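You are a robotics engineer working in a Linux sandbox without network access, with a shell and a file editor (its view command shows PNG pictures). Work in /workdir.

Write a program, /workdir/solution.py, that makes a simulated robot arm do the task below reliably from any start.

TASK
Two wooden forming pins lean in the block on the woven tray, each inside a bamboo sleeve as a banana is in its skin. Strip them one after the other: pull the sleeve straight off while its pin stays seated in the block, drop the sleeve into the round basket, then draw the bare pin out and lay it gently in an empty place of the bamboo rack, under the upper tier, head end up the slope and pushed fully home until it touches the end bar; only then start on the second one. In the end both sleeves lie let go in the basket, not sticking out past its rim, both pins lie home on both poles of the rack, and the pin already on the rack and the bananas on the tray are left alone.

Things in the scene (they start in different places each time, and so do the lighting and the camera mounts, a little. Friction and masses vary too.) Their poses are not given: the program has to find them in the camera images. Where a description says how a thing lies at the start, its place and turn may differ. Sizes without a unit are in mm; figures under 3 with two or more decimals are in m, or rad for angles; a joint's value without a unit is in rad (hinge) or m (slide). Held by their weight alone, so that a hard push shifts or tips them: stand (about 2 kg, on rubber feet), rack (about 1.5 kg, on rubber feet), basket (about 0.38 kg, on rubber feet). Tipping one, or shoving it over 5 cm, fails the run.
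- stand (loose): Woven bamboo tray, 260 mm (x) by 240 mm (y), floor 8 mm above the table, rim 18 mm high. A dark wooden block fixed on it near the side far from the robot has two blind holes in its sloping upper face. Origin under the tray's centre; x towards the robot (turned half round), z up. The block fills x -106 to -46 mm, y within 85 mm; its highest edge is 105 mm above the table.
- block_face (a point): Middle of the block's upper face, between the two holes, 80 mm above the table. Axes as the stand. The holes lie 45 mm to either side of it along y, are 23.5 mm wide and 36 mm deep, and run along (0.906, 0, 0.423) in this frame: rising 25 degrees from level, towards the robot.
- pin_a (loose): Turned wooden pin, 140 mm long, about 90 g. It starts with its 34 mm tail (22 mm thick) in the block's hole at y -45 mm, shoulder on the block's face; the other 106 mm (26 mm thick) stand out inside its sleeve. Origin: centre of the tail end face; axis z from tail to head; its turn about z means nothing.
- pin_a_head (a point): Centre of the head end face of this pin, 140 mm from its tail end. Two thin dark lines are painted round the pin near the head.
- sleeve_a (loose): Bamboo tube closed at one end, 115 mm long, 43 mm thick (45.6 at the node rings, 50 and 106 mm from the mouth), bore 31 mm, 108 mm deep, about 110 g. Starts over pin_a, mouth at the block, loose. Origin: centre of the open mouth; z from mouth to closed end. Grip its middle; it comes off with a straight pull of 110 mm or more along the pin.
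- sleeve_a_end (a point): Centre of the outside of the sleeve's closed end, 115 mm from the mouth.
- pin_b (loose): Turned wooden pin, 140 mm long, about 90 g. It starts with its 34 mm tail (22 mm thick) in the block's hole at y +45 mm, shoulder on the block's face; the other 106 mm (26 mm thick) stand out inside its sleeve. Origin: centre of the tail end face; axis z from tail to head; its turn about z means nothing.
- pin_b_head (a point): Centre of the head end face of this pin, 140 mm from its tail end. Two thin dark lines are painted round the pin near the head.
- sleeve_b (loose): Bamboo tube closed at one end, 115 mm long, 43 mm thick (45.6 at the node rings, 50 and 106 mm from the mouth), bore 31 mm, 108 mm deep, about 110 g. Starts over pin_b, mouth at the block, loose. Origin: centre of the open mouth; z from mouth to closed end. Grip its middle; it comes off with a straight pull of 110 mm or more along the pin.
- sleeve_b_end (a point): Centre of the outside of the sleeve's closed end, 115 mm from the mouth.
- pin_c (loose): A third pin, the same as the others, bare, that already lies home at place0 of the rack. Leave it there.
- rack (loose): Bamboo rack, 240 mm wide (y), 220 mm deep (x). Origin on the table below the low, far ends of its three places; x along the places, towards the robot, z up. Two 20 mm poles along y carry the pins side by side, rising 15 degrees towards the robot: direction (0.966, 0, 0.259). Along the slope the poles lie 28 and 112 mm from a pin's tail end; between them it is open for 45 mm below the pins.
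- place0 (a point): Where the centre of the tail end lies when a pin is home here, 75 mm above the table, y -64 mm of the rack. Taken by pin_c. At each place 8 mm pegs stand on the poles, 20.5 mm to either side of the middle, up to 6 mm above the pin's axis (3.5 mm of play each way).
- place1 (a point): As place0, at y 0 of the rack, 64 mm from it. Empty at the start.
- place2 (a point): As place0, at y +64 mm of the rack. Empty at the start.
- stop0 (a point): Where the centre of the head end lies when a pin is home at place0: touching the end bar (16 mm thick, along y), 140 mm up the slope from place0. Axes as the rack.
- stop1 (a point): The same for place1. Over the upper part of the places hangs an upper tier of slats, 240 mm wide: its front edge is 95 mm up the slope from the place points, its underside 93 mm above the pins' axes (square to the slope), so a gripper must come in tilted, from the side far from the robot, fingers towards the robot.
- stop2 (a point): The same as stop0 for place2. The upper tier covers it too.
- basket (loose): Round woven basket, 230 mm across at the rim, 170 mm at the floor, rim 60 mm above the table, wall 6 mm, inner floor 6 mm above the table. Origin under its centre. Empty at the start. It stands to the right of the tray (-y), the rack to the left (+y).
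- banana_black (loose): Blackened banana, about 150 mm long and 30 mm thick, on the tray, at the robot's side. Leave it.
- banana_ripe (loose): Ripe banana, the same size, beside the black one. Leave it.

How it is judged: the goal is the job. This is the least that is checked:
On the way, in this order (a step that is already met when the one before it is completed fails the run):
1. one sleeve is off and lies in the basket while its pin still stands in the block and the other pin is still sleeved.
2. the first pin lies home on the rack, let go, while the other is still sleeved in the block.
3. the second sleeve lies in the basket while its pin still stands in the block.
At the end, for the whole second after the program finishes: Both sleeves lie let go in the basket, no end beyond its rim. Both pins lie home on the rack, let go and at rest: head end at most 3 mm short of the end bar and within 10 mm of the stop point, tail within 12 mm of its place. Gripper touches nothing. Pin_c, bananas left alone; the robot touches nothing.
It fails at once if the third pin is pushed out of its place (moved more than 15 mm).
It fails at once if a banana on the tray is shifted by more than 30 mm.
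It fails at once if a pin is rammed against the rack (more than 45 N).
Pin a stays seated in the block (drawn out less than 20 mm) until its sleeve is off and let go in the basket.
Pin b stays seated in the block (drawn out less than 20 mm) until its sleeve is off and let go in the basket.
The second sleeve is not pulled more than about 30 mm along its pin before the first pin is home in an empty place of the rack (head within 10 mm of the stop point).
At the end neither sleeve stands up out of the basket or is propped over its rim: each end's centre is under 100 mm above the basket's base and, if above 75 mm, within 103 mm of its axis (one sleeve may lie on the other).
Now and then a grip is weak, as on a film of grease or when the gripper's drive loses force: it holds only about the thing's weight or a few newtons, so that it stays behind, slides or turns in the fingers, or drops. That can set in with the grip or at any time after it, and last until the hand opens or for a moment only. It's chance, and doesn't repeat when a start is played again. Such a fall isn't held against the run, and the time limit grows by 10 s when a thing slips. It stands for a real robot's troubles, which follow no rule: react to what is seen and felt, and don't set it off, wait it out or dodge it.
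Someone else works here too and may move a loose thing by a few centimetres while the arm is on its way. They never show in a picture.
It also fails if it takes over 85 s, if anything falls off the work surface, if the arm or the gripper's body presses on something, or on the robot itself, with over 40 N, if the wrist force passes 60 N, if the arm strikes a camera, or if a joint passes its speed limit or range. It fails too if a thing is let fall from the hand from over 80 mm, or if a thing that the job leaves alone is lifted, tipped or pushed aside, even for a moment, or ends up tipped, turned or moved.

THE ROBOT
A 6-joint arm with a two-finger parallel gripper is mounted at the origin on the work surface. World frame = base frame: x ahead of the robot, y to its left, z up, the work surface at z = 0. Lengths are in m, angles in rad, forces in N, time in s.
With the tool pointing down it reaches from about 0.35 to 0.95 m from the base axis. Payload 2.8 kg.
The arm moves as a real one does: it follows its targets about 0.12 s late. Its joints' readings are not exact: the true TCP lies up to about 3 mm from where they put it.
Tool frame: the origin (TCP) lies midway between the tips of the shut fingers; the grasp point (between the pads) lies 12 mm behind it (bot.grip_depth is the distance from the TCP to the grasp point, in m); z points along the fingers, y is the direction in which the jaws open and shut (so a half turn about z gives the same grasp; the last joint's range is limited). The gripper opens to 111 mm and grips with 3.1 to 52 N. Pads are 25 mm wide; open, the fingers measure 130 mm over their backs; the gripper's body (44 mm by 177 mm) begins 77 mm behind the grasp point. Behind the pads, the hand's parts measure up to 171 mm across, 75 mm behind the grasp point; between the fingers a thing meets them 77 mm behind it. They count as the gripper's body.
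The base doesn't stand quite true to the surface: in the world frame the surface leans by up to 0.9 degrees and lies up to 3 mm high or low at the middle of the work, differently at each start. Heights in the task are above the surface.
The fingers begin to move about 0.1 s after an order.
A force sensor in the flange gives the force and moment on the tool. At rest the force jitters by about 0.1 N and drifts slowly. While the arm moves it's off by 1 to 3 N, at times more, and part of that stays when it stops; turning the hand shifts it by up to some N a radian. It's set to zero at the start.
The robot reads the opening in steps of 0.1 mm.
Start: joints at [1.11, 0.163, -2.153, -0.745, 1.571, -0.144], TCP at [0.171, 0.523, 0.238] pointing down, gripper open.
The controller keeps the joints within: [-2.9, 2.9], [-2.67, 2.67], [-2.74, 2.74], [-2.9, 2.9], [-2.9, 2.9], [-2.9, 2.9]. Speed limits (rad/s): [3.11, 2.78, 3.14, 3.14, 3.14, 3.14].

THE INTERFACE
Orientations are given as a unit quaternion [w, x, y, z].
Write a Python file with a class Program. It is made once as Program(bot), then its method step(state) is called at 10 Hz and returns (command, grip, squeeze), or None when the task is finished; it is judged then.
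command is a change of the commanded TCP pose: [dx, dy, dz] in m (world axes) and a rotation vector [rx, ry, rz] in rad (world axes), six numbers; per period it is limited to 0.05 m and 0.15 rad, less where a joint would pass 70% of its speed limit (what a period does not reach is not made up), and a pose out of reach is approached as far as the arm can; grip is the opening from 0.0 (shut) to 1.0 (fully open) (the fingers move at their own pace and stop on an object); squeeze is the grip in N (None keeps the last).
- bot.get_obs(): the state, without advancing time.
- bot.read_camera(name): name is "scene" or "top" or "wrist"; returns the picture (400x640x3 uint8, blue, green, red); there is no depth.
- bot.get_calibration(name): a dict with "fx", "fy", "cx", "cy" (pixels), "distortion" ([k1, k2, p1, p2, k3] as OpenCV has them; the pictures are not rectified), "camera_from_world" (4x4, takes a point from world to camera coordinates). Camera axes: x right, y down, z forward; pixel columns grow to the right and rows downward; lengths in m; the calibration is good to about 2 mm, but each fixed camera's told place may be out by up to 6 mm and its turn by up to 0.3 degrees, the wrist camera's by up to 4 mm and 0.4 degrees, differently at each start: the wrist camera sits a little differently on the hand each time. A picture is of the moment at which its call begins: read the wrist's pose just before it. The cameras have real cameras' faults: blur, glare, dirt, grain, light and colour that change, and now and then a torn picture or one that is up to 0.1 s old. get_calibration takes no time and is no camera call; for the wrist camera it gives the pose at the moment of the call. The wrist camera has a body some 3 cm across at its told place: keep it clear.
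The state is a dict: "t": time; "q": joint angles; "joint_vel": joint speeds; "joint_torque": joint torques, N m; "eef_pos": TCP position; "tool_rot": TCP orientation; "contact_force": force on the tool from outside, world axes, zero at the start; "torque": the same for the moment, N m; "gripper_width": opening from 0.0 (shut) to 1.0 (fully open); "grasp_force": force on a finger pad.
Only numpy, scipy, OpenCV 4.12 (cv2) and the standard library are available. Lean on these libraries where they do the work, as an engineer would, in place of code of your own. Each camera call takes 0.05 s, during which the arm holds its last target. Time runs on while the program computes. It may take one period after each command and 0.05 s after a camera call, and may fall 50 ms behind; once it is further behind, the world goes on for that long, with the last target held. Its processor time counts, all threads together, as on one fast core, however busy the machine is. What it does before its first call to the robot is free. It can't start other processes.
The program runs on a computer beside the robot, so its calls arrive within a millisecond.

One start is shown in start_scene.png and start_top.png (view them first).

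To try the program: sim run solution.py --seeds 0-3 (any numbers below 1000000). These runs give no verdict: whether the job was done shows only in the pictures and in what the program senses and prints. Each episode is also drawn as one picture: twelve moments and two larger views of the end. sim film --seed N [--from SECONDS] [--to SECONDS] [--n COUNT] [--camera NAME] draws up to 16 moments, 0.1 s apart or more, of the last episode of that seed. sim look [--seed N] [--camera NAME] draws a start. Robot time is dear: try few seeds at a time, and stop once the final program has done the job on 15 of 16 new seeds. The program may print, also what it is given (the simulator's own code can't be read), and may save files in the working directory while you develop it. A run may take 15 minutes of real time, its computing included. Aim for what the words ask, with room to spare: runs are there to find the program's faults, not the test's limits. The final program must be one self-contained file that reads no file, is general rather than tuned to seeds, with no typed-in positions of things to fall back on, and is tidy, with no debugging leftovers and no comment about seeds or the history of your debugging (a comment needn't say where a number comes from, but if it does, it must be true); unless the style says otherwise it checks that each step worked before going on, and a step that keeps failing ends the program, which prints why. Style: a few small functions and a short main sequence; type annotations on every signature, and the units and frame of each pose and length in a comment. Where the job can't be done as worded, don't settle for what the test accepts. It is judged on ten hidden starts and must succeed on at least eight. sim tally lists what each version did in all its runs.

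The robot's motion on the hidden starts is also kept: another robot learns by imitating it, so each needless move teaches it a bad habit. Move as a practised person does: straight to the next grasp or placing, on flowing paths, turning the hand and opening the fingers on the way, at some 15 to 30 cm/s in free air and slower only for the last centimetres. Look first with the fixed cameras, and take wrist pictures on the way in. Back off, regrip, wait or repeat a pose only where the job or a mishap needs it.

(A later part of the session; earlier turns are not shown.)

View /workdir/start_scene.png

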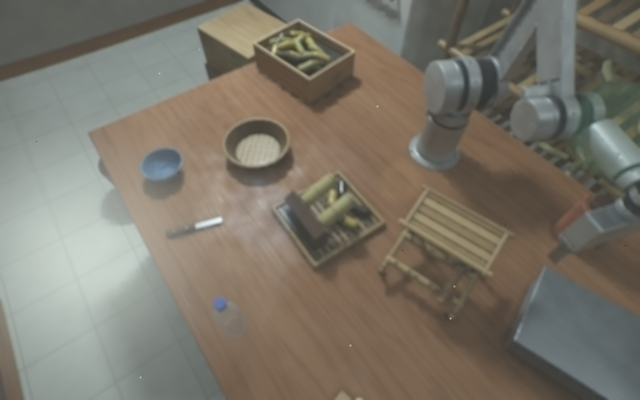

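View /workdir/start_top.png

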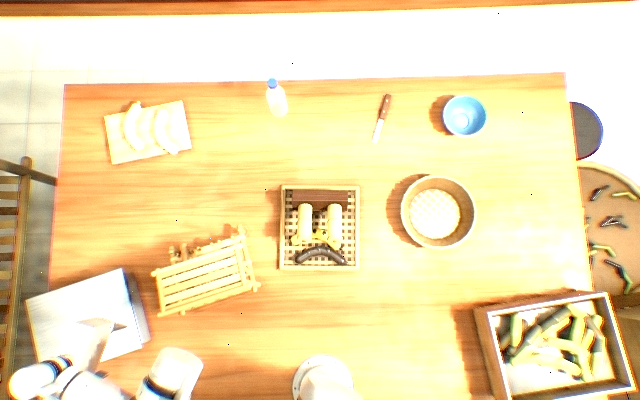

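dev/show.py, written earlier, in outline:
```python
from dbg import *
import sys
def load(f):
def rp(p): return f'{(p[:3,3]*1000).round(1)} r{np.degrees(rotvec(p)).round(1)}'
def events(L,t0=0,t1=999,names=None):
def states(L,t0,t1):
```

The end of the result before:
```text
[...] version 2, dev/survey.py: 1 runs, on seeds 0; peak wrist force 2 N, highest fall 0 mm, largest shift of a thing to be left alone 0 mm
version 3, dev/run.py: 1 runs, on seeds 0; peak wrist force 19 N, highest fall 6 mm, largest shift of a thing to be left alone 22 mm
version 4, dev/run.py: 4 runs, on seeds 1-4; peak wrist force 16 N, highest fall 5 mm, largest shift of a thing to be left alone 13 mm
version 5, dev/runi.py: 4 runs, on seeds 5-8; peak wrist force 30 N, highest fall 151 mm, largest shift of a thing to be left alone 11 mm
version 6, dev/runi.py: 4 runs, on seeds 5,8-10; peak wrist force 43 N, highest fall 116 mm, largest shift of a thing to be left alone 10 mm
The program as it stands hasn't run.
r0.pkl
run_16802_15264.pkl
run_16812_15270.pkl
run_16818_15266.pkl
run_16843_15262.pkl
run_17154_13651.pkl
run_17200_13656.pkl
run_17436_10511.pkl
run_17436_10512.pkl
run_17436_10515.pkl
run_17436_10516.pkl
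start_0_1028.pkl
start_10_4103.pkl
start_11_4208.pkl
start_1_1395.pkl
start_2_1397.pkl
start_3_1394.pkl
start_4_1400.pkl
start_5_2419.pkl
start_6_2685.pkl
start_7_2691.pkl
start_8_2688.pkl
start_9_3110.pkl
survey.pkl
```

```bash
cd /workdir && sed -n 788,806p solution.py; echo ......; sed -n 1094,1250p solution.py; cat dev/dbg.py
```

```text
            i += 1 + int(np.argmax(slopes + 1e-6 * shares[i + 1:]))
            waypoints.append(Waypoint(shift(z=heights[i] - line[i, 2]) @ blend(start, end, shares[i]), speed, shares[i]))
        return waypoints

    def way_out(self, tcp: Array, distance: float = 0.04) -> list[Waypoint]:
        """Back off (m) from a TCP pose (world) along the fingers, and out from under the rack's tier."""
        waypoints = [Waypoint(tcp @ shift(z=-distance), BRISK, 0)]
        x, y, z = apply(inv(self.rack.pose), waypoints[0].pose[:3, 3])
        if -0.03 < x < 0.15 and abs(y) < 0.14 and z < 0.2:
            move = self.rack.pose[:3, :3] @ [-0.03 - x, 0, max(0.16 - z, 0)]
            waypoints.append(Waypoint(shift(*move) @ waypoints[0].pose, CARRY, 0))
        return waypoints

    def free_grasp(self, kind: Kind, pose: Array) -> Array:
        """The best TCP pose, in its own frame, for gripping a rod that lies at a world pose."""
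        sunk = max(self.table(*point[:2])[2] + kind.radius - point[2] for point in kind.axis(pose, 2))
        pose, options = shift(z=max(sunk, 0)) @ pose, []
        for flip, slide, lean, roll in product((0, np.pi), (0, -0.015, 0.015, -0.035, 0.035),
                                               (0, -15, 15, 30, -35), (0, -18, 18, -35, 35)):
......
        add_pin(scene.rack.shape, scene.home(item.place, OWN) @ offset)
        self.exit = scene.way_out(robot.target)

    def fits_rack(self, item: Item) -> bool:
        """Whether the pin, held as it is, can be laid home without the hand touching the rack."""
        hand = inv(item.held.pose)
        tcp = self.scene.home(item.place) @ hand
        return (item.slips < 3 and item.unseen < 3 and hand[0, 0] < 0 and 0.05 < hand[0, 3] < 0.1 and hand[2, 3] < -0.002
                and tcp[2, 2] < -0.6 and self.scene.clearance(tcp, 2 * PIN.radius) > 0.004)

    def push_home(self, item: Item) -> Steps:
        """Lower the pin onto the poles and slide it up the slope until the end bar is felt."""
        robot = self.robot
        home, idle = self.scene.home(item.place), robot.idle_force
        pressed = 0
        for _ in range(25):
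            if not self.holding(item):
                raise Mishap("the pin slipped out of the fingers")
            force = (robot.force - idle) @ home[:3, :3]
            at, aim = ((inv(home) @ tcp @ item.held.pose @ shift(PIN.along))[:3, 3] - (PIN.along, 0, 0)
                       for tcp in (robot.tcp, robot.target))   # from home, in the pin's frame
            resistance = -force[0] - 0.6 * max(force[2], 0)
            pressed += pressed > 0 or resistance > (2.0 if at[0] > -0.002 else 6.0) or aim[0] > 0.008
            if pressed > 4 or pressed and (force[2] > 1.0 or at[2] < 0.001):
                return
            forward = np.clip((3.0 - resistance) * 0.0002, -0.001, 0) if pressed else 0.002 if aim[0] < -0.003 else 0.0012
            down = 0.0007 if force[2] > 5.0 else 0.0 if force[2] > 1.5 else max(-0.002 - aim[2], -0.0012)
            aside = np.sign(force[1]) * 0.0005 * (abs(force[1]) > 2.5)
            yield robot.command(shift(*home[:3, :3] @ [forward, aside, down]) @ robot.target)

    def see_laid(self, item: Item) -> Steps:
        """The pin's pose relative to home if it lies in its place; None if it is not seen there."""
        for _ in range(3):
            view = self.robot.look()
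            rack = self.scene.rack.track(view)
            if rack is not None:
                home = self.scene.home(item.place, rack)
                guesses = [home @ shift(-x) for x in (0, 0.008, 0.016)]
                match = best_fit([view], PIN.shape, guesses, (0.005, 0.003, 0.001, 1e-4, 0.015, 0.03), (10, 6, 3))
                if match.quality > 0.2:
                    return inv(home) @ match.pose
            yield self.robot.command(self.robot.target)
        return None

    @staticmethod
    def is_home(offset: Array) -> bool:
        """Whether a pin with this pose relative to home lies on both poles, at the end bar."""
        errors = PIN.axis(offset) - PIN.axis(OWN)
        return bool(abs(errors[-1, 0]) < 0.0025 and np.abs(errors[:, 1:]).max() < 0.007)

    # ---- after a mishap

    def recover(self, item: Item) -> Steps:
        """Stop, take stock of the item and plan a way out."""
        robot, scene = self.robot, self.scene
        leaving = self.exit
        yield from robot.halt()
        if item.held is not None and self.holding(item):
            for _ in range(3):
                self.see_load(item, robot.look())
            item.gripped, item.slips, robot.squeeze = item.held.pose, item.slips + 1, TIGHT
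            if self.engaged(item):
                yield from self.regrip(item)
            elif item.seat is not None:
                self.plan_pull(item)
            else:
                self.exit = leaving or scene.way_out(robot.target, 0.03)
            return
        if item.held is not None:
            item.seat, item.held, item.lost_at = None, None, robot.tcp[:3, 3]
        if robot.opening == 0:
            robot.opening = 2 * item.kind.radius + 0.016
        self.exit = leaving or scene.way_out(robot.target)

    def regrip(self, item: Item) -> Steps:
        """Let go of an item that is still in the block. Grip it again on the spot if the hand has hardly moved."""
        pose = self.robot.tcp @ item.held.pose
        in_place = self.drawn(item, self.robot.tcp) < 0.005 and gap(pose @ item.kind.grasp, self.robot.tcp) < 0.008
        item.seat = inv(self.scene.hole(item.hole)) @ pose
        yield from self.release(item, 0.02)
        if in_place:
            yield from self.grip(item, pose)
            self.plan_pull(item)
        else:
            self.exit = self.scene.way_out(self.robot.target)

    def set_down(self, item: Item) -> Steps:
        """Lay a badly held pin on the table in front of the rack, turned so that it can be gripped well."""
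        robot, scene, held = self.robot, self.scene, item.held.pose
        spot = scene.table(*apply(scene.rack.pose, (-0.13, 0.05, 0))[:2])
        twist = 0.0 if held[0, 0] < 0 else -80 * DEG
        hand = levelling_hand(held, bearing(shift(*spot)) + twist)
        axis = PIN.axis(hand @ held)
        lowest = min(axis[:, 2].min() - PIN.radius, -0.012 * abs(hand[2, 0]))
        goal = shift(*spot[:2] - axis.mean(0)[:2], spot[2] + 0.003 - lowest) @ hand
        waypoints = [Waypoint(shift(z=0.12) @ goal, CARRY), Waypoint(shift(z=0.03) @ goal, BRISK), Waypoint(goal, 0.04)]
        yield from self.go(waypoints, check=lambda: self.feel_grip(item), touch=5.0)
        yield from self.release(item, 0.02)

    def find(self, item: Item) -> Steps:
        """Look for a lost item from above. Returns its world pose if it lies loose, and None if it is
        still in the block (then `item.seat` is set) or has fallen where it belongs."""
        robot, scene, kind = self.robot, self.scene, item.kind
        onward = -1.0 if kind is SLEEVE else 1.0
        for dx, dy in ((0, 0), (0.1, 0.22 * onward), (-0.12, 0), (0, -0.22 * onward)):
            middle = scene.table(item.lost_at[0] + dx, item.lost_at[1] + dy)
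            above = shift(*middle) @ turn(z=bearing(shift(*middle)) / 2) @ shift(0.04, 0, 0.22) @ turn(x=np.pi)
            above[:2, 3] *= max(1.0, 0.42 / np.hypot(*above[:2, 3]))
            above[2, 3] = max(above[2, 3], *scene.safe_height(above[None, :3, 3]))
            yield from self.go([Waypoint(above)], check=self.open_when_clear)
            yield from robot.halt()
            view = robot.look()
            for fixture in scene.fixtures:
                if fixture.track(view) is not None:
                    fixture.add(fixture.latest[-1])
            view.solids = [(f.shape, f.pose) for f in scene.fixtures if f is not scene.stand] + [(BLOCK, scene.stand.pose)]
            match = see_in_hole(view, kind, scene.hole(item.hole), kind.seat)
            if match.score > 0.25:
                item.seat = inv(scene.hole(item.hole)) @ match.pose
                return None
            for match in self.strays(view, kind, middle):
                if kind is SLEEVE and scene.in_basket(match.pose):
                    scene.basketed.append(SLEEVE.axis(match.pose) - scene.basket.pose[:3, 3])
                    return None
                if kind is PIN and self.is_home(inv(scene.home(item.place)) @ match.pose):
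                    add_pin(scene.rack.shape, scene.home(item.place, OWN))
                    return None
                return match.pose
        raise Failure(f"the lost {kind.name} is not to be found")

    def open_when_clear(self) -> None:
        if self.robot.tcp[2, 3] > 0.17:
            self.robot.opening = FULL_OPENING

    def strays(self, view: View, kind: Kind, middle: Array) -> list[Match]:
        """Rods seen near a point (world, m) that are no part of what is known to be there."""
        scene = self.scene
        view.cover(apply(scene.rack.pose @ RACK_SLOPE, list(product((0.093, 0.223), (-0.118, 0.118), [0.101]))))
        view.cover(apply(scene.stand.pose, BLOCK.edges[:, :3]))
        known = [axis + scene.basket.pose[:3, 3] for axis in scene.basketed]
        return [m for m in spot_rods(view, kind, middle) if m.score > 0.25
                and all(np.linalg.norm(axis.mean(0) - kind.axis(m.pose).mean(0)) > 0.03 for axis in known)]


class Program:
    def __init__(self, bot: Any) -> None:
        self.robot = Robot(bot)
        self.steps: Steps | None = None

    def step(self, state: dict[str, Any]) -> Command | None:
        self.robot.state = state
        try:
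            self.steps = self.steps or Job(self.robot).run()
            return next(self.steps, None)
        except (Failure, Mishap) as reason:
            print(f"Stopped: {reason}")
            return None
from u import *
import sys;sys.path.insert(0,'/workdir')
import solution as V
from solution import *
yaw_of=heading
def draw(view,pic,items,f=2):
    im=cv2.resize(pic,None,fx=f,fy=f,interpolation=cv2.INTER_CUBIC)
    im=np.clip(im*max(1,110/im.mean()),0,255).astype(np.uint8)
    for sh,p in items:
        _,px,n=view.outline(sh,p)
        for q,m in zip(px,n):
            t=np.array([-m[1],m[0]])*1.5;a=((q+.5)*f-.5-t);b=((q+.5)*f-.5+t)
            cv2.line(im,tuple((a*16).astype(int)),tuple((b*16).astype(int)),(255,0,0),1,cv2.LINE_AA,4)
    return im
def mont(ims,n,path):
    ims=ims+[ims[0]*0]*(-len(ims)%n)
    cv2.imwrite(path,np.vstack([np.hstack(ims[i:i+n]) for i in range(0,len(ims),n)]))
def pp(p): return f'{(p[:3,3]*1000).round(1)} yaw {np.degrees(yaw_of(p))%360:.1f} tilt {np.degrees(p[:2,2]).round(1)}'
def toolpose(s):
    T=np.eye(4);T[:3,:3]=Rotation.from_quat(s['tool_rot'],scalar_first=True).as_matrix();T[:3,3]=s['eef_pos'];return T
```

```bash
cd /workdir/dev && cat > t8.py <<'E'
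from show import *
for f in sys.argv[1:]:
    L=load(f);print('==',f)
    for name in('stand','rack','basket'):
        ev=[(t,a['pose']) for t,n,i,a in L['ev'] if n==name and a['q']>.3 and a['n']>(100 if name!='basket' else 25)]
        out=[]
        for t0 in range(0,80,5):
            p=[np.r_[x[:2,3]*1000,np.degrees(heading(x))%360] for t,x in ev if t0<=t<t0+5]
            if len(p)>2: out.append(f'{t0}:{np.median(p,0).round(0)}')
        print(name,*out)
E
python3 t8.py 16802 16812 16818 16843 17154 17200 17436_10511 17436_10512 17436_10515 17436_10516; ls ../pics; sim --help
```

```text
== 16802
stand 0:[560. -81. 181.] 10:[561. -81. 182.] 20:[553. -82. 182.] 30:[553. -82. 182.]
rack 15:[540. 287. 193.] 35:[539. 287. 193.]
basket
== 16812
stand 0:[532.  42. 188.] 10:[532.  42. 188.] 20:[532.  41. 188.] 30:[532.  42. 188.]
rack 15:[506. 381. 196.] 35:[505. 381. 196.]
basket 5:[ 568. -256.  359.]
== 16818
stand 0:[537. -34. 173.] 10:[537. -33. 173.] 20:[530. -33. 174.] 30:[530. -33. 174.]
rack 15:[509. 322. 193.] 35:[506. 321. 193.]
basket 5:[ 548. -320.    1.]
== 16843
stand 0:[553.  37. 182.] 10:[554.  37. 182.] 20:[553.  36. 181.] 30:[553.  37. 182.] 35:[553.  37. 182.]
rack 15:[537. 399. 193.] 40:[537. 399. 193.]
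basket 5:[ 587. -255.    1.]
== 17154
stand 0:[587.  60. 175.] 10:[586.  61. 176.] 30:[587.  60. 176.] 40:[586.  60. 176.]
rack 15:[555. 415. 202.] 25:[556. 415. 202.] 45:[555. 415. 202.]
basket 5:[ 542. -388.    1.]
== 17200
stand 0:[499. -16. 178.] 20:[498. -16. 178.] 30:[498. -16. 178.] 45:[498. -16. 178.]
rack 25:[505. 355. 195.] 50:[506. 355. 195.] 55:[504. 354. 195.]
basket 15:[ 579. -327.  358.]
== 17436_10511
stand 0:[554. -54. 176.] 15:[553. -53. 176.]
rack 15:[503. 291. 191.] 20:[502. 291. 191.]
basket
== 17436_10512
stand 0:[513.  -4. 185.] 10:[514.  -2. 185.] 25:[511.  -1. 185.]
rack 15:[523. 334. 196.] 25:[523. 335. 195.]
basket 5:[ 379. -261.    1.]
== 17436_10515
stand 0:[594.  15. 185.] 10:[594.  16. 185.]
rack
basket 5:[ 403. -287.    1.]
== 17436_10516
stand 0:[587. -21. 174.] 10:[586. -21. 174.] 35:[586. -25. 173.] 45:[586. -24. 174.]
rack 15:[554. 339. 202.] 30:[552. 339. 202.] 35:[551. 339. 202.] 65:[553. 339. 202.] 70:[551. 339. 202.]
basket 5:[ 600. -394.  360.]
film_13_0.png
film_14_0.png
film_18_1.png
film_18_2.png
film_18_3.png
film_18_4.png
film_22_5.png
film_22_6.png
film_22_7.png
film_22_8.png
film_26_10.png
film_26_5.png
film_26_8.png
film_26_9.png
look_1.png
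look_2.png
m_scene.png
m_top.png
z.png
z2.png
usage: sim [-h] {run,look,film,tally} ...

positional arguments:
  {run,look,film,tally}

options:
  -h, --help            show this help message and exit
```

```bash
cd /workdir/dev && for f in 16802 16818; do python3 show.py e $f 8 26 stand TAKE_FROM_BLOCK GRIP LAY_ON_RACK DROP_IN_BASKET RECOVER; python3 show.py s $f 12.5 16.5; done
```

```text
10.93 TAKE_FROM_BLOCK pin
12.33 stand #34 q0.49 n91 [560.  -80.3  -3.4] yaw 182.0 tilt [-0.9  0. ]
12.58 stand #35 q0.40 n137 [560.5 -80.9  -1.7] yaw 181.7 tilt [-0.7 -0.1]
12.83 stand #36 q0.35 n169 [560.2 -80.2  -2.2] yaw 181.6 tilt [-0.7 -0.4]
13.08 stand #37 q0.44 n181 [560.2 -63.8  -1.3] yaw 182.5 tilt [ 0.6 -0.9]
13.33 stand #38 q0.40 n235 [559.9 -80.5  -1.8] yaw 181.6 tilt [-0.3 -0.7]
13.58 stand #39 q0.47 n204 [561.1 -80.7  -1.1] yaw 181.7 tilt [-0.8 -0.5]
13.83 stand #40 q0.49 n198 [560.6 -81.2  -1.1] yaw 181.5 tilt [-0.7 -0.2]
14.08 stand #41 q0.53 n189 [560.9 -81.3  -0.7] yaw 181.4 tilt [-0.7 -0.2]
14.33 stand #42 q0.52 n166 [561.  -81.3  -0.5] yaw 181.4 tilt [-0.8 -0.2]
14.58 stand #43 q0.56 n138 [560.9 -81.3  -0.4] yaw 181.4 tilt [-0.7 -0.2]
14.78 GRIP pin
15.38 LAY_ON_RACK pin
20.88 TAKE_FROM_BLOCK sleeve
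22.58 stand #63 q0.43 n91 [550.8 -83.2  -3. ] yaw 181.5 tilt [-0.5 -0.3]
22.83 stand #64 q0.35 n134 [553.6 -82.3  -1.1] yaw 181.3 tilt [-0.   0.1]
23.08 stand #65 q0.51 n171 [552.4 -82.5  -1.8] yaw 181.7 tilt [-0.7 -0.6]
23.33 stand #66 q0.51 n201 [552.2 -82.8  -2.3] yaw 181.8 tilt [-0.6 -0.4]
23.58 stand #67 q0.50 n224 [552.1 -82.9  -2.4] yaw 181.9 tilt [-0.5 -0.5]
23.83 stand #68 q0.55 n232 [552.4 -82.3  -2.4] yaw 181.9 tilt [-0.5 -0.4]
24.08 stand #69 q0.57 n228 [552.9 -82.   -2. ] yaw 182.0 tilt [-0.5 -0.4]
24.33 stand #70 q0.51 n234 [553.2 -82.1  -1.8] yaw 182.0 tilt [-0.5 -0.4]
24.58 stand #71 q0.49 n177 [553.4 -82.2  -1.6] yaw 182.0 tilt [-0.7 -0.4]
24.83 stand #72 q0.49 n153 [553.5 -82.4  -1.7] yaw 181.9 tilt [-0.7 -0.5]
25.03 GRIP sleeve
25.63 DROP_IN_BASKET sleeve
12.58 [ 500.4 -221.5  184.7] [23.  49.5 11.9] F [ 0.  -3.5 -2.1] w57.9 g0.0 cpu70
12.68 [ 508.6 -200.2  192.3] [26.  55.8  5.3] F [-0.5 -2.4 -0.6] w58.1 g0.0 cpu11
12.83 [ 523.1 -168.1  199.3] [22.7 51.5 -2.5] F [-0.9 -4.  -1.5] w58.1 g0.0 cpu88
12.93 [ 531.3 -146.2  200.5] [25.6 57.  -6.3] F [ 0.3 -1.5 -1.6] w58.1 g0.0 cpu10
13.08 [ 544.7 -113.8  198.2] [ 21.3  48.1 -10.1] F [-1.  -3.2 -2.1] w58.1 g0.0 cpu90
13.18 [553.6 -92.3 197.3] [ 19.8  43.9 -19. ] F [-0.3 -2.9 -1.5] w58.1 g0.0 cpu7
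13.33 [564.6 -63.8 188.3] [ 14.5  24.3 -23.2] F [-0.9 -2.6 -1.7] w58.1 g0.0 cpu125
13.43 [570.8 -50.5 181.7] [ 11.8  14.4 -31.8] F [ 0.4 -2.6 -0.3] w58.1 g0.0 cpu6
13.58 [577.  -38.5 165. ] [  7.5   2.5 -30.8] F [-0.2 -2.6 -3.3] w58.1 g0.0 cpu75
13.68 [578.5 -35.9 152.7] [  7.1   0.  -32.7] F [-0.6 -2.3 -0.9] w58.1 g0.0 cpu10
13.83 [584.9 -36.  134.5] [  1.1   0.2 -25.7] F [ 0.5 -2.4 -1.8] w58.1 g0.0 cpu63
13.93 [588.3 -36.5 124.7] [ -3.7   0.6 -24.2] F [-0.1 -1.8 -0.9] w58.1 g0.0 cpu9
14.08 [586.2 -35.8 108.9] [ -4.4  -0.2 -14.8] F [-1.  -1.5 -1.9] w58.1 g0.0 cpu84
14.18 [585.4 -35.2 102.2] [ -7.2  -0.9 -13. ] F [ 0.2 -2.1 -0.9] w58.1 g0.0 cpu9
14.33 [581.7 -34.6  94.4] [-6.2 -1.6 -9. ] F [ 0.6 -2.1 -1.3] w58.1 g0.0 cpu83
14.43 [579.3 -34.7  90.7] [-5.9 -1.7 -8.1] F [ 0.7 -2.3 -1.3] w58.1 g0.0 cpu10
14.58 [575.7 -34.5  86.6] [-3.7 -1.8 -5.3] F [-0.8 -2.2 -1.3] w58.1 g0.0 cpu76
14.68 [574.3 -34.4  84.2] [-2.7 -1.8 -3.4] F [-0.3 -1.8 -1.9] w58.1 g0.0 cpu1
14.78 [572.5 -34.3  82.1] [-0.9 -1.9 -1.3] F [-0.4 -2.7 -2.1] w58.1 g0.0 cpu0
14.88 [571.9 -34.3  81.3] [-0.3 -2.  -0.5] F [-0.2 -2.4 -1.6] w58.1 g0.0 cpu0
14.98 [571.9 -34.3  81.3] [-0.3 -1.9 -0.5] F [-0.  -2.5 -1.5] w50.4 g0.0 cpu0
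15.08 [571.9 -34.3  81.3] [-0.3 -1.9 -0.5] F [-0.3 -2.5 -1.6] w38.6 g0.0 cpu0
15.18 [571.9 -34.7  81.3] [-0.3 -1.5 -0.5] F [-1.4 -6.7  2.6] w26.5 g2.6 cpu0
15.28 [571.8 -35.4  81.3] [-0.3 -0.9 -0.5] F [ 0.2 -0.9 -0. ] w25.6 g24.7 cpu0
15.38 [571.8 -35.6  81.3] [-1.3 -0.7 -0.1] F [ 0.5  0.6 -0.1] w25.6 g24.7 cpu22
15.53 [571.7 -35.8  81.3] [-4.9 -0.6  1.6] F [ 2.9  1.2 -0.9] w25.6 g24.7 cpu57
15.63 [571.2 -35.9  80.6] [-11.7  -0.6   5.5] F [ 7.1 -0.1  8.5] w25.5 g24.8 cpu12
15.78 [568.6 -36.3  80.5] [-20.1  -0.6  10.4] F [15.9 -1.2  0.5] w25.5 g24.9 cpu59
15.88 [560.7 -36.2  81.5] [-25.8  -1.   15.2] F [10.2 -2.3 -0. ] w25.5 g24.9 cpu11
16.03 [546.5 -36.4  87.6] [-25.1  -1.   16.9] F [ 1.1 -3.1 -3.2] w25.5 g24.9 cpu59
16.13 [534.6 -36.5  92. ] [-23.7  -0.5  23.8] F [ 1.6 -3.2 -2.9] w25.5 g24.9 cpu8
16.28 [519.8 -36.8 103.5] [-15.4   0.9  28.4] F [ 0.9 -2.8 -2.1] w25.5 g24.9 cpu60
16.38 [514.1 -36.9 113.3] [-11.    4.3  36.9] F [ 0.2 -2.6 -3.1] w25.5 g24.9 cpu15
10.67 TAKE_FROM_BLOCK pin
11.87 stand #33 q0.38 n115 [534.5 -14.1   5.8] yaw 173.1 tilt [0.1 0.4]
12.12 stand #34 q0.39 n269 [537.  -33.4   0.8] yaw 173.2 tilt [ 0.4 -0. ]
12.37 stand #35 q0.33 n315 [531.8 -16.4   6.7] yaw 173.7 tilt [0.9 0.1]
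12.62 stand #36 q0.39 n294 [537.2 -33.2   2. ] yaw 173.2 tilt [ 0.2 -0.4]
12.87 stand #37 q0.38 n234 [537.2 -33.    2.2] yaw 173.5 tilt [ 0.1 -0.4]
13.12 stand #38 q0.49 n202 [537.8 -33.3   2.3] yaw 173.2 tilt [ 0.3 -0.1]
13.37 stand #39 q0.49 n206 [537.5 -33.6   2.3] yaw 173.0 tilt [0.5 0. ]
13.62 stand #40 q0.52 n189 [537.8 -33.9   2.5] yaw 173.1 tilt [0.4 0. ]
13.87 stand #41 q0.46 n170 [538.3 -34.    2.6] yaw 173.0 tilt [0.3 0.1]
14.12 stand #42 q0.48 n142 [537.7 -33.9   2.7] yaw 173.0 tilt [0.5 0.1]
14.32 GRIP pin
14.92 LAY_ON_RACK pin
20.37 TAKE_FROM_BLOCK sleeve
22.07 stand #61 q0.47 n83 [529.8 -33.3   2.9] yaw 173.4 tilt [ 0.3 -0.2]
22.32 stand #62 q0.47 n113 [529.8 -33.4   2. ] yaw 173.5 tilt [ 0.4 -0.4]
22.57 stand #63 q0.45 n147 [529.9 -33.8   1.8] yaw 173.5 tilt [ 0.5 -0.3]
22.82 stand #64 q0.43 n178 [529.3 -34.1   1.2] yaw 173.6 tilt [ 0.5 -0.1]
23.07 stand #65 q0.48 n210 [531.9 -49.1  -2.1] yaw 173.0 tilt [-0.2 -0.2]
23.32 stand #66 q0.51 n230 [529.3 -33.3   0.9] yaw 173.7 tilt [ 0.6 -0.1]
23.57 stand #67 q0.54 n227 [531.6 -34.4  -7.1] yaw 173.7 tilt [ 0.4 -0. ]
23.82 stand #68 q0.49 n233 [530.2 -33.2   1.4] yaw 173.7 tilt [ 0.6 -0.1]
24.07 stand #69 q0.50 n161 [530.5 -33.4   1.6] yaw 173.6 tilt [ 0.4 -0.1]
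24.32 stand #70 q0.49 n153 [530.6 -33.5   1.7] yaw 173.6 tilt [ 0.4 -0. ]
24.57 stand #71 q0.47 n152 [530.6 -33.5   1.7] yaw 173.6 tilt [ 0.4 -0. ]
24.67 GRIP sleeve
25.27 DROP_IN_BASKET sleeve
12.62 [557.9 -64.2 207.5] [  2.3  49.7 -15.5] F [2.7 4.9 1.9] w58.1 g0.0 cpu122
12.72 [559.1 -38.5 206.5] [  3.7  38.  -25.9] F [2.3 6.3 1.6] w58.1 g0.0 cpu8
12.87 [561.9 -13.1 195.5] [  3.8  19.9 -28.9] F [2.4 6.  1. ] w58.1 g0.0 cpu71
12.97 [563.9  -2.7 185.8] [  4.2  11.7 -34.8] F [3.2 5.1 2.4] w58.1 g0.0 cpu9
13.12 [565.3   7.  166.5] [  4.1   1.2 -31.3] F [3.4 5.7 1.3] w58.1 g0.0 cpu75
13.22 [567.1   8.7 154.8] [  3.   -0.8 -33.4] F [2.9 5.8 1.2] w58.1 g0.0 cpu11
13.37 [571.5   8.3 136.9] [ -1.2  -0.3 -26.6] F [2.7 5.8 1.5] w58.1 g0.0 cpu72
13.47 [571.9   8.2 125.6] [ -3.2  -0.  -23.5] F [3.7 4.9 2. ] w58.1 g0.0 cpu9
13.62 [570.3   8.4 110.3] [ -4.4   0.  -14.1] F [2.8 5.9 1.5] w58.1 g0.0 cpu103
13.72 [569.3   8.5 103.7] [ -6.8   0.2 -12.1] F [3.2 5.6 1.5] w58.1 g0.0 cpu11
13.87 [565.7   8.9  96.5] [-5.7  0.1 -8.8] F [3.5 5.4 1.1] w58.1 g0.0 cpu82
13.97 [563.5   8.9  93.1] [-5.3  0.2 -8. ] F [3.5 5.6 1.6] w58.1 g0.0 cpu11
14.12 [560.1   9.2  88.6] [-2.9  0.  -4.9] F [3.5 5.4 1.8] w58.1 g0.0 cpu72
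14.22 [558.9   9.4  86.3] [-2.  -0.1 -3.2] F [3.5 5.7 1.4] w58.1 g0.0 cpu0
14.32 [557.5  10.   84.6] [-0.6 -0.8 -1.4] F [3.3 5.8 1.3] w58.1 g0.0 cpu0
14.42 [557.1  10.2  83.9] [-0.2 -0.9 -0.7] F [3.5 5.8 1.6] w58.1 g0.0 cpu0
14.52 [557.2  10.2  83.8] [-0.3 -0.9 -0.7] F [3.4 5.8 2. ] w50.4 g0.0 cpu0
14.62 [557.2  10.2  83.8] [-0.3 -0.9 -0.7] F [3.5 5.7 2. ] w38.6 g0.0 cpu0
14.72 [557.1   9.9  83.8] [-0.2 -0.6 -0.7] F [1.7 3.8 3.3] w26.5 g1.1 cpu0
14.82 [557.1   9.8  83.8] [-0.2 -0.5 -0.7] F [2.7 4.3 2.3] w25.5 g24.9 cpu0
14.92 [557.1   9.8  83.8] [-1.3 -0.4 -0.2] F [2.7 4.2 2.5] w25.5 g24.9 cpu24
15.07 [557.1   9.8  83.8] [-4.9  0.   1.5] F [3.9 4.1 2.7] w25.5 g24.9 cpu55
15.17 [556.7   9.8  83.1] [-11.6   0.9   5.5] F [11.   3.   8.7] w25.5 g24.9 cpu8
15.32 [554.2  10.2  83. ] [-20.    1.9  10.7] F [19.5  4.4  3.2] w25.5 g24.9 cpu58
15.42 [546.3  11.2  84.2] [-25.5   2.5  15.6] F [15.1  4.4  4.3] w25.5 g24.9 cpu11
15.57 [532.1  12.9  90.5] [-24.6   2.6  17.4] F [5.4 4.3 1.7] w25.5 g25.0 cpu93
15.67 [520.4  14.3  95.1] [-23.4   3.   24.2] F [5.9 4.6 0.5] w25.5 g25.0 cpu10
15.82 [506.2  16.1 107. ] [-15.7   3.3  28.6] F [ 2.3  5.6 -0. ] w25.5 g25.0 cpu153
15.92 [500.3  16.8 116.8] [-11.5   6.2  37. ] F [ 3.8  5.3 -0.9] w25.5 g25.0 cpu10
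16.07 [492.6  18.5 137. ] [-0.  11.9 32.3] F [2.8 4.9 1. ] w25.5 g25.0 cpu112
16.17 [486.3  22.6 148.6] [14.5 20.3 28.5] F [ 1.2  4.9 -0.8] w25.5 g25.0 cpu13
16.32 [491.9  31.1 168.3] [20.3 29.2  8. ] F [2.7 3.7 0.6] w25.5 g25.0 cpu133
16.42 [500.1  41.6 176.9] [25.8 39.5 -7.7] F [1.8 4.5 1. ] w25.5 g25.0 cpu10
```

```bash
cd /workdir/dev && cat > t9.py <<'E'
from show import *
np.set_printoptions(linewidth=250,suppress=True)
for f in sys.argv[2:]:
    L=load(f);print('==',f)
    for t,n,i,a in L['ev']:
        if n=='stand' and a['q']>.3: S=a['pose']
        if n=='_in_hole' or n=='in_hole': rel=a['rel']
        if n in('LAY_ON_RACK','DROP_IN_BASKET') and a[0]==sys.argv[1]:
            H=(S@BLOCK_FACE)[:3,:3];st=[s for s in L['st'] if t-.01<=s['t']<t+(1.0 if a[0]=='pin' else 1.5)];F0=np.median([s['contact_force'] for s in L['st'] if t-1.2<s['t']<t-.45],0)
            p=np.array([(s['eef_pos']-st[0]['eef_pos'])@H for s in st])*1000;F=np.array([(s['contact_force']-F0)@H for s in st])
            T=np.array([(s['target'][:3,3]-st[0]['eef_pos'])@H for s in st])*1000
            r=np.degrees([rotvec(toolpose(s)@inv(toolpose(st[0])))@H for s in st])
            print(f't{t:.1f}');print(' x ',p[:,0].round(1),' Fx',F[:,0].round(0));print(' z ',p[:,2].round(1),' Fz',F[:,2].round(0),'Tz',T[[0,-1],2].round(1));print(' y ',p[:,1].round(1),' Fy',F[:,1].round(0));print(' pitch',r[:,1].round(1),'yaw',r[:,2].round(1))
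E
python3 t9.py pin 16802 16812 16818 16843 17154 17200; python3 t9.py sleeve 16802 16812 16818
```

```text
== 16802
t15.4
 x  [ 0.   0.1  0.2  2.6 10.2 25.7 38.3 56.5]  Fx [ -0.  -3.  -3. -14.  -9.  -2.  -2.  -1.]
 z  [ 0.  -0.1 -0.9 -2.1 -4.4 -4.7 -5.6 -1.1]  Fz [ 2.  2. 12.  8.  6. -1. -1. -0.] Tz [-0.6 18.4]
 y  [ 0.   0.3  0.4  0.7  0.3  0.1 -0.  -0.2]  Fy [-3. -3. -2. -1.  0.  1.  1.  1.]
 pitch [ 0.  -0.   0.   0.1 -0.2 -0.4 -0.5 -0.3] yaw [-0.  -0.  -0.1 -0.1 -0.2 -0.2 -0.2 -0.2]
t33.9
 x  [ 0.  -0.   0.1  2.8 10.4 25.7 38.1 55.3]  Fx [  0.  -0.  -4. -12.  -7.  -2.  -2.  -1.]
 z  [ 0.   0.  -0.9 -2.1 -4.2 -4.4 -5.4 -1.9]  Fz [ 0.  1. 10.  7.  6.  1.  1. -1.] Tz [-0.5  9.5]
 y  [ 0.  -0.  -0.1 -0.1 -0.2 -0.5 -0.8 -2.6]  Fy [-0.  0.  1.  2.  2.  1.  1.  1.]
 pitch [-0.   0.   0.   0.1 -0.2 -0.4 -0.5 -0.2] yaw [ 0.  -0.  -0.  -0.1 -0.2 -0.1 -0.1 -0. ]
== 16812
t14.7
 x  [ 0.   0.3  1.7  6.1 13.  26.9 38.9 56.3]  Fx [-0. -2. -1. -3. -2. -3. -1. -0.]
 z  [ 0.  -0.  -0.3  0.1 -0.8  0.8 -0.2  4. ]  Fz [-4. -3. -2. -4. -2. -5. -1. -1.] Tz [-0.2 18.4]
 y  [ 0.  -0.  -0.1 -0.5 -0.5 -0.1 -0.1 -0.1]  Fy [-0.  0.  1.  2.  1.  1.  0.  1.]
 pitch [ 0.  -0.  -0.1  0.  -0.   0.1  0.   0.3] yaw [ 0.  -0.   0.  -0.  -0.1 -0.1 -0.1 -0.1]
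t33.6
 x  [ 0.   0.3  1.8  5.9 12.9 27.  39.  55.5]  Fx [ 0. -3. -1. -2. -3. -2. -0. -1.]
 z  [0.  0.8 0.5 1.7 0.9 2.4 1.4 4.9]  Fz [-3. -4. -3. -2.  1. -2. -2. -1.] Tz [ 0.9 13.9]
 y  [ 0.  -0.  -0.3  0.1  0.1  0.  -0.4 -1.9]  Fy [ 0. -0. -0.  1.  0.  0.  0.  0.]
 pitch [0.  0.1 0.  0.2 0.1 0.2 0.1 0.4] yaw [ 0. -0. -0. -0. -0. -0.  0. -0.]
== 16818
t14.9
 x  [ 0.   0.   0.1  2.3 10.  25.7 38.2 56.3]  Fx [  1.  -0.  -4. -14.  -9.  -2.  -3.   0.]
 z  [ 0.  -0.  -0.9 -2.  -4.4 -4.8 -5.7 -1.2]  Fz [ 1.  1. 10.  8.  8.  1.  0. -2.] Tz [-0.7 17.8]
 y  [ 0.   0.   0.  -0.  -0.  -0.  -0.1 -0. ]  Fy [ 2.  2.  2. -1. -0.  1.  1.  0.]
 pitch [ 0.   0.   0.   0.1 -0.2 -0.4 -0.5 -0.3] yaw [-0. -0. -0. -0.  0.  0.  0. -0.]
t34.0
 x  [ 0.   0.   0.2  2.8 10.2 25.7 38.  55.4]  Fx [ -0.  -1.  -6. -13.  -8.  -2.  -2.  -1.]
 z  [ 0.  -0.  -1.  -2.2 -4.1 -4.3 -5.2 -2.1]  Fz [ 2.  2. 10.  6.  6.  3.  1. -1.] Tz [-0.6  6.8]
 y  [ 0.   0.3  0.5  0.8  0.7  0.4  0.2 -1.5]  Fy [ 2. -2. -3.  1.  2.  1.  2.  0.]
 pitch [ 0.   0.   0.   0.1 -0.2 -0.4 -0.5 -0.2] yaw [ 0.   0.  -0.  -0.1 -0.1 -0.1 -0.1  0. ]
== 16843
t14.7
 x  [ 0.   0.   1.3  6.8 13.5 27.2 39.3 57.1]  Fx [ 1. -1. -4.  0. -1. -2. -0. -0.]
 z  [ 0.  -0.  -0.2  0.1 -0.5  1.7  0.7  4.7]  Fz [ 1.  1.  1. -2. -1. -0. -1. -1.] Tz [ 0.7 19.6]
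 y  [ 0.   0.  -0.  -0.2 -0.3 -0.4 -0.6 -0.9]  Fy [ 1.  1.  1. -1. -1. -0. -1. -0.]
 pitch [-0.  -0.  -0.  -0.1 -0.1  0.2  0.1  0.3] yaw [ 0. -0. -0. -0.  0.  0.  0.  0.]
t33.5
 x  [ 0. -0.  0.  0.  0.  0.  0.  0.  0.]  Fx [ 0.  1.  0.  1. -0. -0. -0. -0. -0.]
 z  [ 0.  0. -0. -0. -0. -0. -0. -0. -0.]  Fz [-0. -0.  0. -1. -1. -1. -0. -1. -1.] Tz [-0.6 -0.6]
 y  [ 0.  -0.   0.1  0.6  0.8  0.9  1.   1.1  1.1]  Fy [ 2.  2.  1.  0. -0. -0.  1.  0.  0.]
 pitch [ 0.  0. -0. -0. -0.  0. -0. -0.  0.] yaw [-0.   0.  -0.  -0.1 -0.1 -0.1 -0.1 -0.1 -0.1]
t40.8
 x  [ 0.   0.   0.1  3.4 10.3 25.5 38.  55.3]  Fx [  0.  -0.  -4. -10.  -7.  -3.  -2.  -1.]
 z  [ 0.  -0.  -0.8 -1.4 -2.5 -2.7 -4.2 -1. ]  Fz [ 0.  1.  9.  7.  5.  1. -1. -1.] Tz [-0.2  9.8]
 y  [ 0.  -0.  -0.  -0.3 -0.4 -0.8 -1.1 -2.8]  Fy [1. 1. 3. 5. 5. 2. 1. 1.]
 pitch [ 0.   0.   0.   0.1 -0.  -0.2 -0.4 -0.1] yaw [0.  0.  0.  0.  0.1 0.1 0.1 0.1]
== 17154
t15.8
 x  [ 0.   0.4  1.7  6.2 13.1 26.9 38.8 56.8]  Fx [ 0. -1. -1. -3. -2. -4. -1. -1.]
 z  [ 0.   0.3  0.1  0.6 -0.3  1.6  0.6  5.1]  Fz [-4. -4. -3. -4. -3. -4. -1. -1.] Tz [ 0.5 19.5]
 y  [ 0.   0.   0.1  0.2  0.   0.1 -0.1 -0.6]  Fy [ 1.  0. -0. -0. -0.  1. -0. -1.]
 pitch [-0.   0.  -0.   0.1  0.   0.2  0.1  0.3] yaw [ 0.   0.  -0.   0.   0.   0.1  0.   0.1]
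t24.9
 x  [ 0.  -0.1  0.2  1.3  3.4  7.1 11.9 20. ]  Fx [-1. -1. -1. -1. -1. -1. -1. -1.]
 z  [ 0.   0.2  0.1  3.3 12.8 34.8 47.  70.9]  Fz [ 1.  0.  0. -0. -0. -1. -1. -0.] Tz [  2.2 101.4]
 y  [ 0.  -0.1  0.1 -0.1 -1.  -3.6 -3.9 -6.2]  Fy [ 0.  1.  0. -0.  0.  1.  0.  0.]
 pitch [ 0.  -0.  -0.2 -0.4 -0.4  0.1 -0.2 -0.1] yaw [-0.  -0.  -0.  -0.1 -0.1  0.  -0.  -0. ]
t43.8
 x  [ 0.  -0.   0.1  3.9 10.7 25.8 38.2 55.2]  Fx [ 0. -0. -4. -8. -6. -3. -1. -1.]
 z  [ 0.   0.  -0.9 -2.1 -3.4 -3.3 -4.5 -0.8]  Fz [ 1.  1. 11.  5.  6.  0. -1. -1.] Tz [-0.1  9.5]
 y  [ 0.  -0.   0.  -0.2 -0.3 -0.9 -1.1 -1.7]  Fy [ 3.  3.  4.  3.  4.  2. -0. -0.]
 pitch [ 0.   0.   0.  -0.  -0.1 -0.3 -0.4 -0.2] yaw [ 0. -0. -0. -0. -0. -0. -0. -0.]
t46.1
 x  [  0.   -0.1  -0.4  -2.4  -5.5 -11.8 -16.6]  Fx [-1. -1. -1. -2.  0. -0. -0.]
 z  [ 0.   0.9  3.4  8.6 14.4 19.2 20.9]  Fz [ 0. -0.  0. -1.  0. -0.  1.] Tz [1.5 6.6]
 y  [  0.   -0.1  -0.5  -1.5  -3.1 -12.7 -26. ]  Fy [-1. -1. -1. -1. -1. -1. -0.]
 pitch [ 0.   0.   0.1  0.  -0.  -0.1 -0.2] yaw [ 0.  -0.  -0.  -0.   0.   0.6  1.4]
== 17200
t23.3
 x  [ 0.   0.   0.3  5.1 12.4 27.4 39.6 56.1]  Fx [ 0.  0. -6. -4. -4. -4. -2. -1.]
 z  [ 0.  -0.  -0.5 -0.7 -1.4  0.2 -0.7  3.9]  Fz [ 1.  1.  3.  2.  3. -2. -1. -0.] Tz [ 0.3 19.2]
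 y  [ 0.   0.   0.  -0.2 -0.4 -1.  -1.5 -2.2]  Fy [0. 0. 2. 3. 2. 3. 1. 0.]
 pitch [ 0.  -0.   0.1  0.  -0.1  0.  -0.1  0.4] yaw [-0.  -0.  -0.  -0.   0.   0.   0.   0.1]
t50.8
 x  [ 0.   0.   0.9  6.3 13.3 26.9 38.9 55.2]  Fx [ 0. -0. -5. -3. -2. -3. -2. -1.]
 z  [ 0.  -0.   0.1  0.4 -0.2  1.8  0.9  4.4]  Fz [ 2.  1.  0. -2. -1. -3. -2.  0.] Tz [ 0.7 12.7]
 y  [ 0.   0.2  0.4  0.4  0.2 -0.2 -0.4 -1.6]  Fy [-2. -3. -2. -1. -0. -1. -0.  0.]
 pitch [ 0.   0.   0.1  0.  -0.   0.2  0.1  0.4] yaw [ 0.  -0.  -0.1 -0.1 -0.1 -0.2 -0.2 -0.2]
t53.6
 x  [ 0.   0.2 -0.  -1.1 -1.3  1.1  6.1]  Fx [ 1.  0. -1. -0. -0. -1. -1.]
 z  [ 0.   0.4  2.9 10.  13.6 14.9 11.1]  Fz [2. 1. 0. 1. 0. 1. 1.] Tz [  1.9 -14.5]
 y  [  0.   -0.2  -0.5  -1.4  -2.9 -13.4 -25.9]  Fy [-1. -1. -1. -2. -1. -1. -1.]
 pitch [-0.  -0.  -0.   0.1 -0.1 -0.6 -1.1] yaw [-0.  -0.  -0.  -0.  -0.1  0.3  0.8]
== 16802
t5.6
 x  [  0.    0.    0.4   2.    7.3  19.7  30.9  49.3  62.7  81.1  94.  112.7]  Fx [-0. -0. -2. -3. -4. -4. -4. -1. -2. -2. -2. -1.]
 z  [ 0.  -0.  -0.7 -2.2 -2.8 -2.8 -4.2 -3.7 -5.1 -2.6 -3.1 -1.5]  Fz [ 0.  0.  5. 14. 13.  8.  8.  2.  1. -1. -2. -0.] Tz [-0.9 -3.7]
 y  [ 0.   0.  -0.2 -0.6 -1.  -2.7 -3.  -3.6 -3.6 -3.  -2.3 -1.3]  Fy [ 0.  0. -0.  1.  5.  7.  6.  1.  0. -0. -0.  0.]
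 pitch [-0.  -0.  -0.  -0.  -0.1 -0.2 -0.3 -0.3 -0.4  0.   0.   0.2] yaw [0.  0.  0.  0.1 0.1 0.3 0.3 0.4 0.4 0.3 0.3 0.2]
t25.6
 x  [  0.   -0.    0.5   2.4   7.8  20.5  32.1  51.   64.5  83.2  95.9 113.6]  Fx [ 0.  0. -1. -3. -3. -3. -3. -1. -2. -1. -2. -1.]
 z  [ 0.  -0.  -0.8 -2.3 -3.  -3.3 -4.6 -3.3 -4.4 -2.4 -3.2 -0.7]  Fz [ 0.  0.  5. 11. 12.  6.  5. -1. -2. -1. -1. -1.] Tz [-0.7 -3.7]
 y  [ 0.  -0.  -0.3 -0.2 -0.2 -0.4 -0.5 -0.5 -0.7 -0.3 -0.2  1. ]  Fy [-0. -1.  0.  0. -1. -0.  2.  0.  0. -0.  0. -0.]
 pitch [ 0.  -0.  -0.  -0.1 -0.1 -0.2 -0.3 -0.3 -0.4 -0.2 -0.2  0.2] yaw [-0.   0.   0.  -0.1 -0.2 -0.2 -0.1 -0.1 -0.  -0.1 -0.  -0.2]
== 16812
t5.2
 x  [  0.    0.    0.5   2.5   8.   20.3  31.7  49.4  62.6  81.6  94.9 113.4]  Fx [ 0.  0. -1. -2. -3. -2. -2. -1. -1. -1. -2. -1.]
 z  [ 0.  -0.  -0.8 -2.1 -2.7 -2.7 -3.9 -1.9 -3.1 -1.5 -2.9 -1.1]  Fz [ 1.  1.  6. 11. 10.  5.  4. -1. -0. -1. -2. -1.] Tz [-0.7  5.7]
 y  [ 0.  -0.  -0.1 -0.3 -0.8 -1.9 -2.7 -3.8 -3.3 -2.8 -2.4 -1.6]  Fy [-0. -0.  0.  0.  4.  3.  5. -0. -0. -0.  0. -0.]
 pitch [-0.  -0.  -0.  -0.1 -0.1 -0.1 -0.2  0.1 -0.   0.1 -0.   0.2] yaw [-0.   0.   0.   0.   0.1  0.2  0.3  0.4  0.4  0.3  0.3  0.2]
t25.0
 x  [  0.   -0.   -0.    1.3   8.   21.5  33.4  51.   63.5  81.8  95.1 113.4]  Fx [-0. -0. -0. -3. -3. -2. -3. -2. -2. -2. -3. -2.]
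 z  [ 0.   0.   0.  -0.6 -1.6 -0.  -1.6  0.2 -0.8  1.2 -0.7  1.1]  Fz [-0. -0. -0.  3.  4.  0. -0. -1. -1. -1. -1. -1.] Tz [-0.6  6. ]
 y  [ 0.   0.   0.  -0.2 -1.3 -3.1 -2.9 -2.  -1.6 -1.1 -1.2 -0.5]  Fy [-1. -1. -1. -0.  3.  1.  1. -0.  1.  0. -1. -1.]
 pitch [-0.  -0.  -0.  -0.1 -0.2 -0.1 -0.3  0.  -0.   0.3  0.1  0.3] yaw [-0.   0.   0.   0.   0.1  0.3  0.3  0.2  0.2  0.1  0.1  0. ]
== 16818
t5.5
 x  [  0.   -0.   -0.    1.3   8.   21.9  33.6  50.9  63.3  82.1  95.3 113.8]  Fx [ 1.  1.  1. -2. -3. -2. -1. -2. -1. -2. -2. -1.]
 z  [ 0.   0.   0.  -0.5 -1.5 -0.2 -1.6  0.5 -0.3  1.  -0.9  0.8]  Fz [-1. -1. -1.  2.  4. -2. -2. -1. -2. -1. -3. -1.] Tz [-0.5  7.5]
 y  [ 0.   0.  -0.  -0.  -0.  -0.  -0.  -0.1 -0.1 -0.1 -0.1 -0.1]  Fy [ 0.  0.  0.  0. -0.  0.  1.  0. -0.  0. -0. -0.]
 pitch [ 0.  -0.  -0.  -0.1 -0.2 -0.1 -0.2  0.1  0.1  0.3  0.1  0.3] yaw [-0.  -0.   0.   0.   0.   0.   0.   0.  -0.  -0.   0.   0.1]
t25.3
 x  [  0.   -0.    0.5   2.7   8.2  20.5  32.1  49.7  62.8  81.8  95.1 113.4]  Fx [-0. -0. -2. -3. -2. -2. -1. -2. -1. -1. -0. -1.]
 z  [ 0.   0.  -0.8 -1.8 -2.4 -2.4 -3.5 -0.6 -1.5 -0.1 -1.7  0.1]  Fz [-0. -0.  4.  9.  9.  3.  2. -1. -2. -1. -2. -2.] Tz [-0.5  8.3]
 y  [ 0.  -0.  -0.1 -0.5 -0.7 -0.8 -0.8 -0.4 -0.4 -0.3 -0.3  0.1]  Fy [ 0.  0.  1.  0.  2.  1.  0. -0.  1.  1.  1. -0.]
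 pitch [-0.   0.  -0.  -0.1 -0.1 -0.1 -0.2  0.2  0.1  0.3  0.1  0.3] yaw [-0.  -0.   0.   0.   0.   0.   0.1  0.   0.  -0.   0.  -0. ]
```

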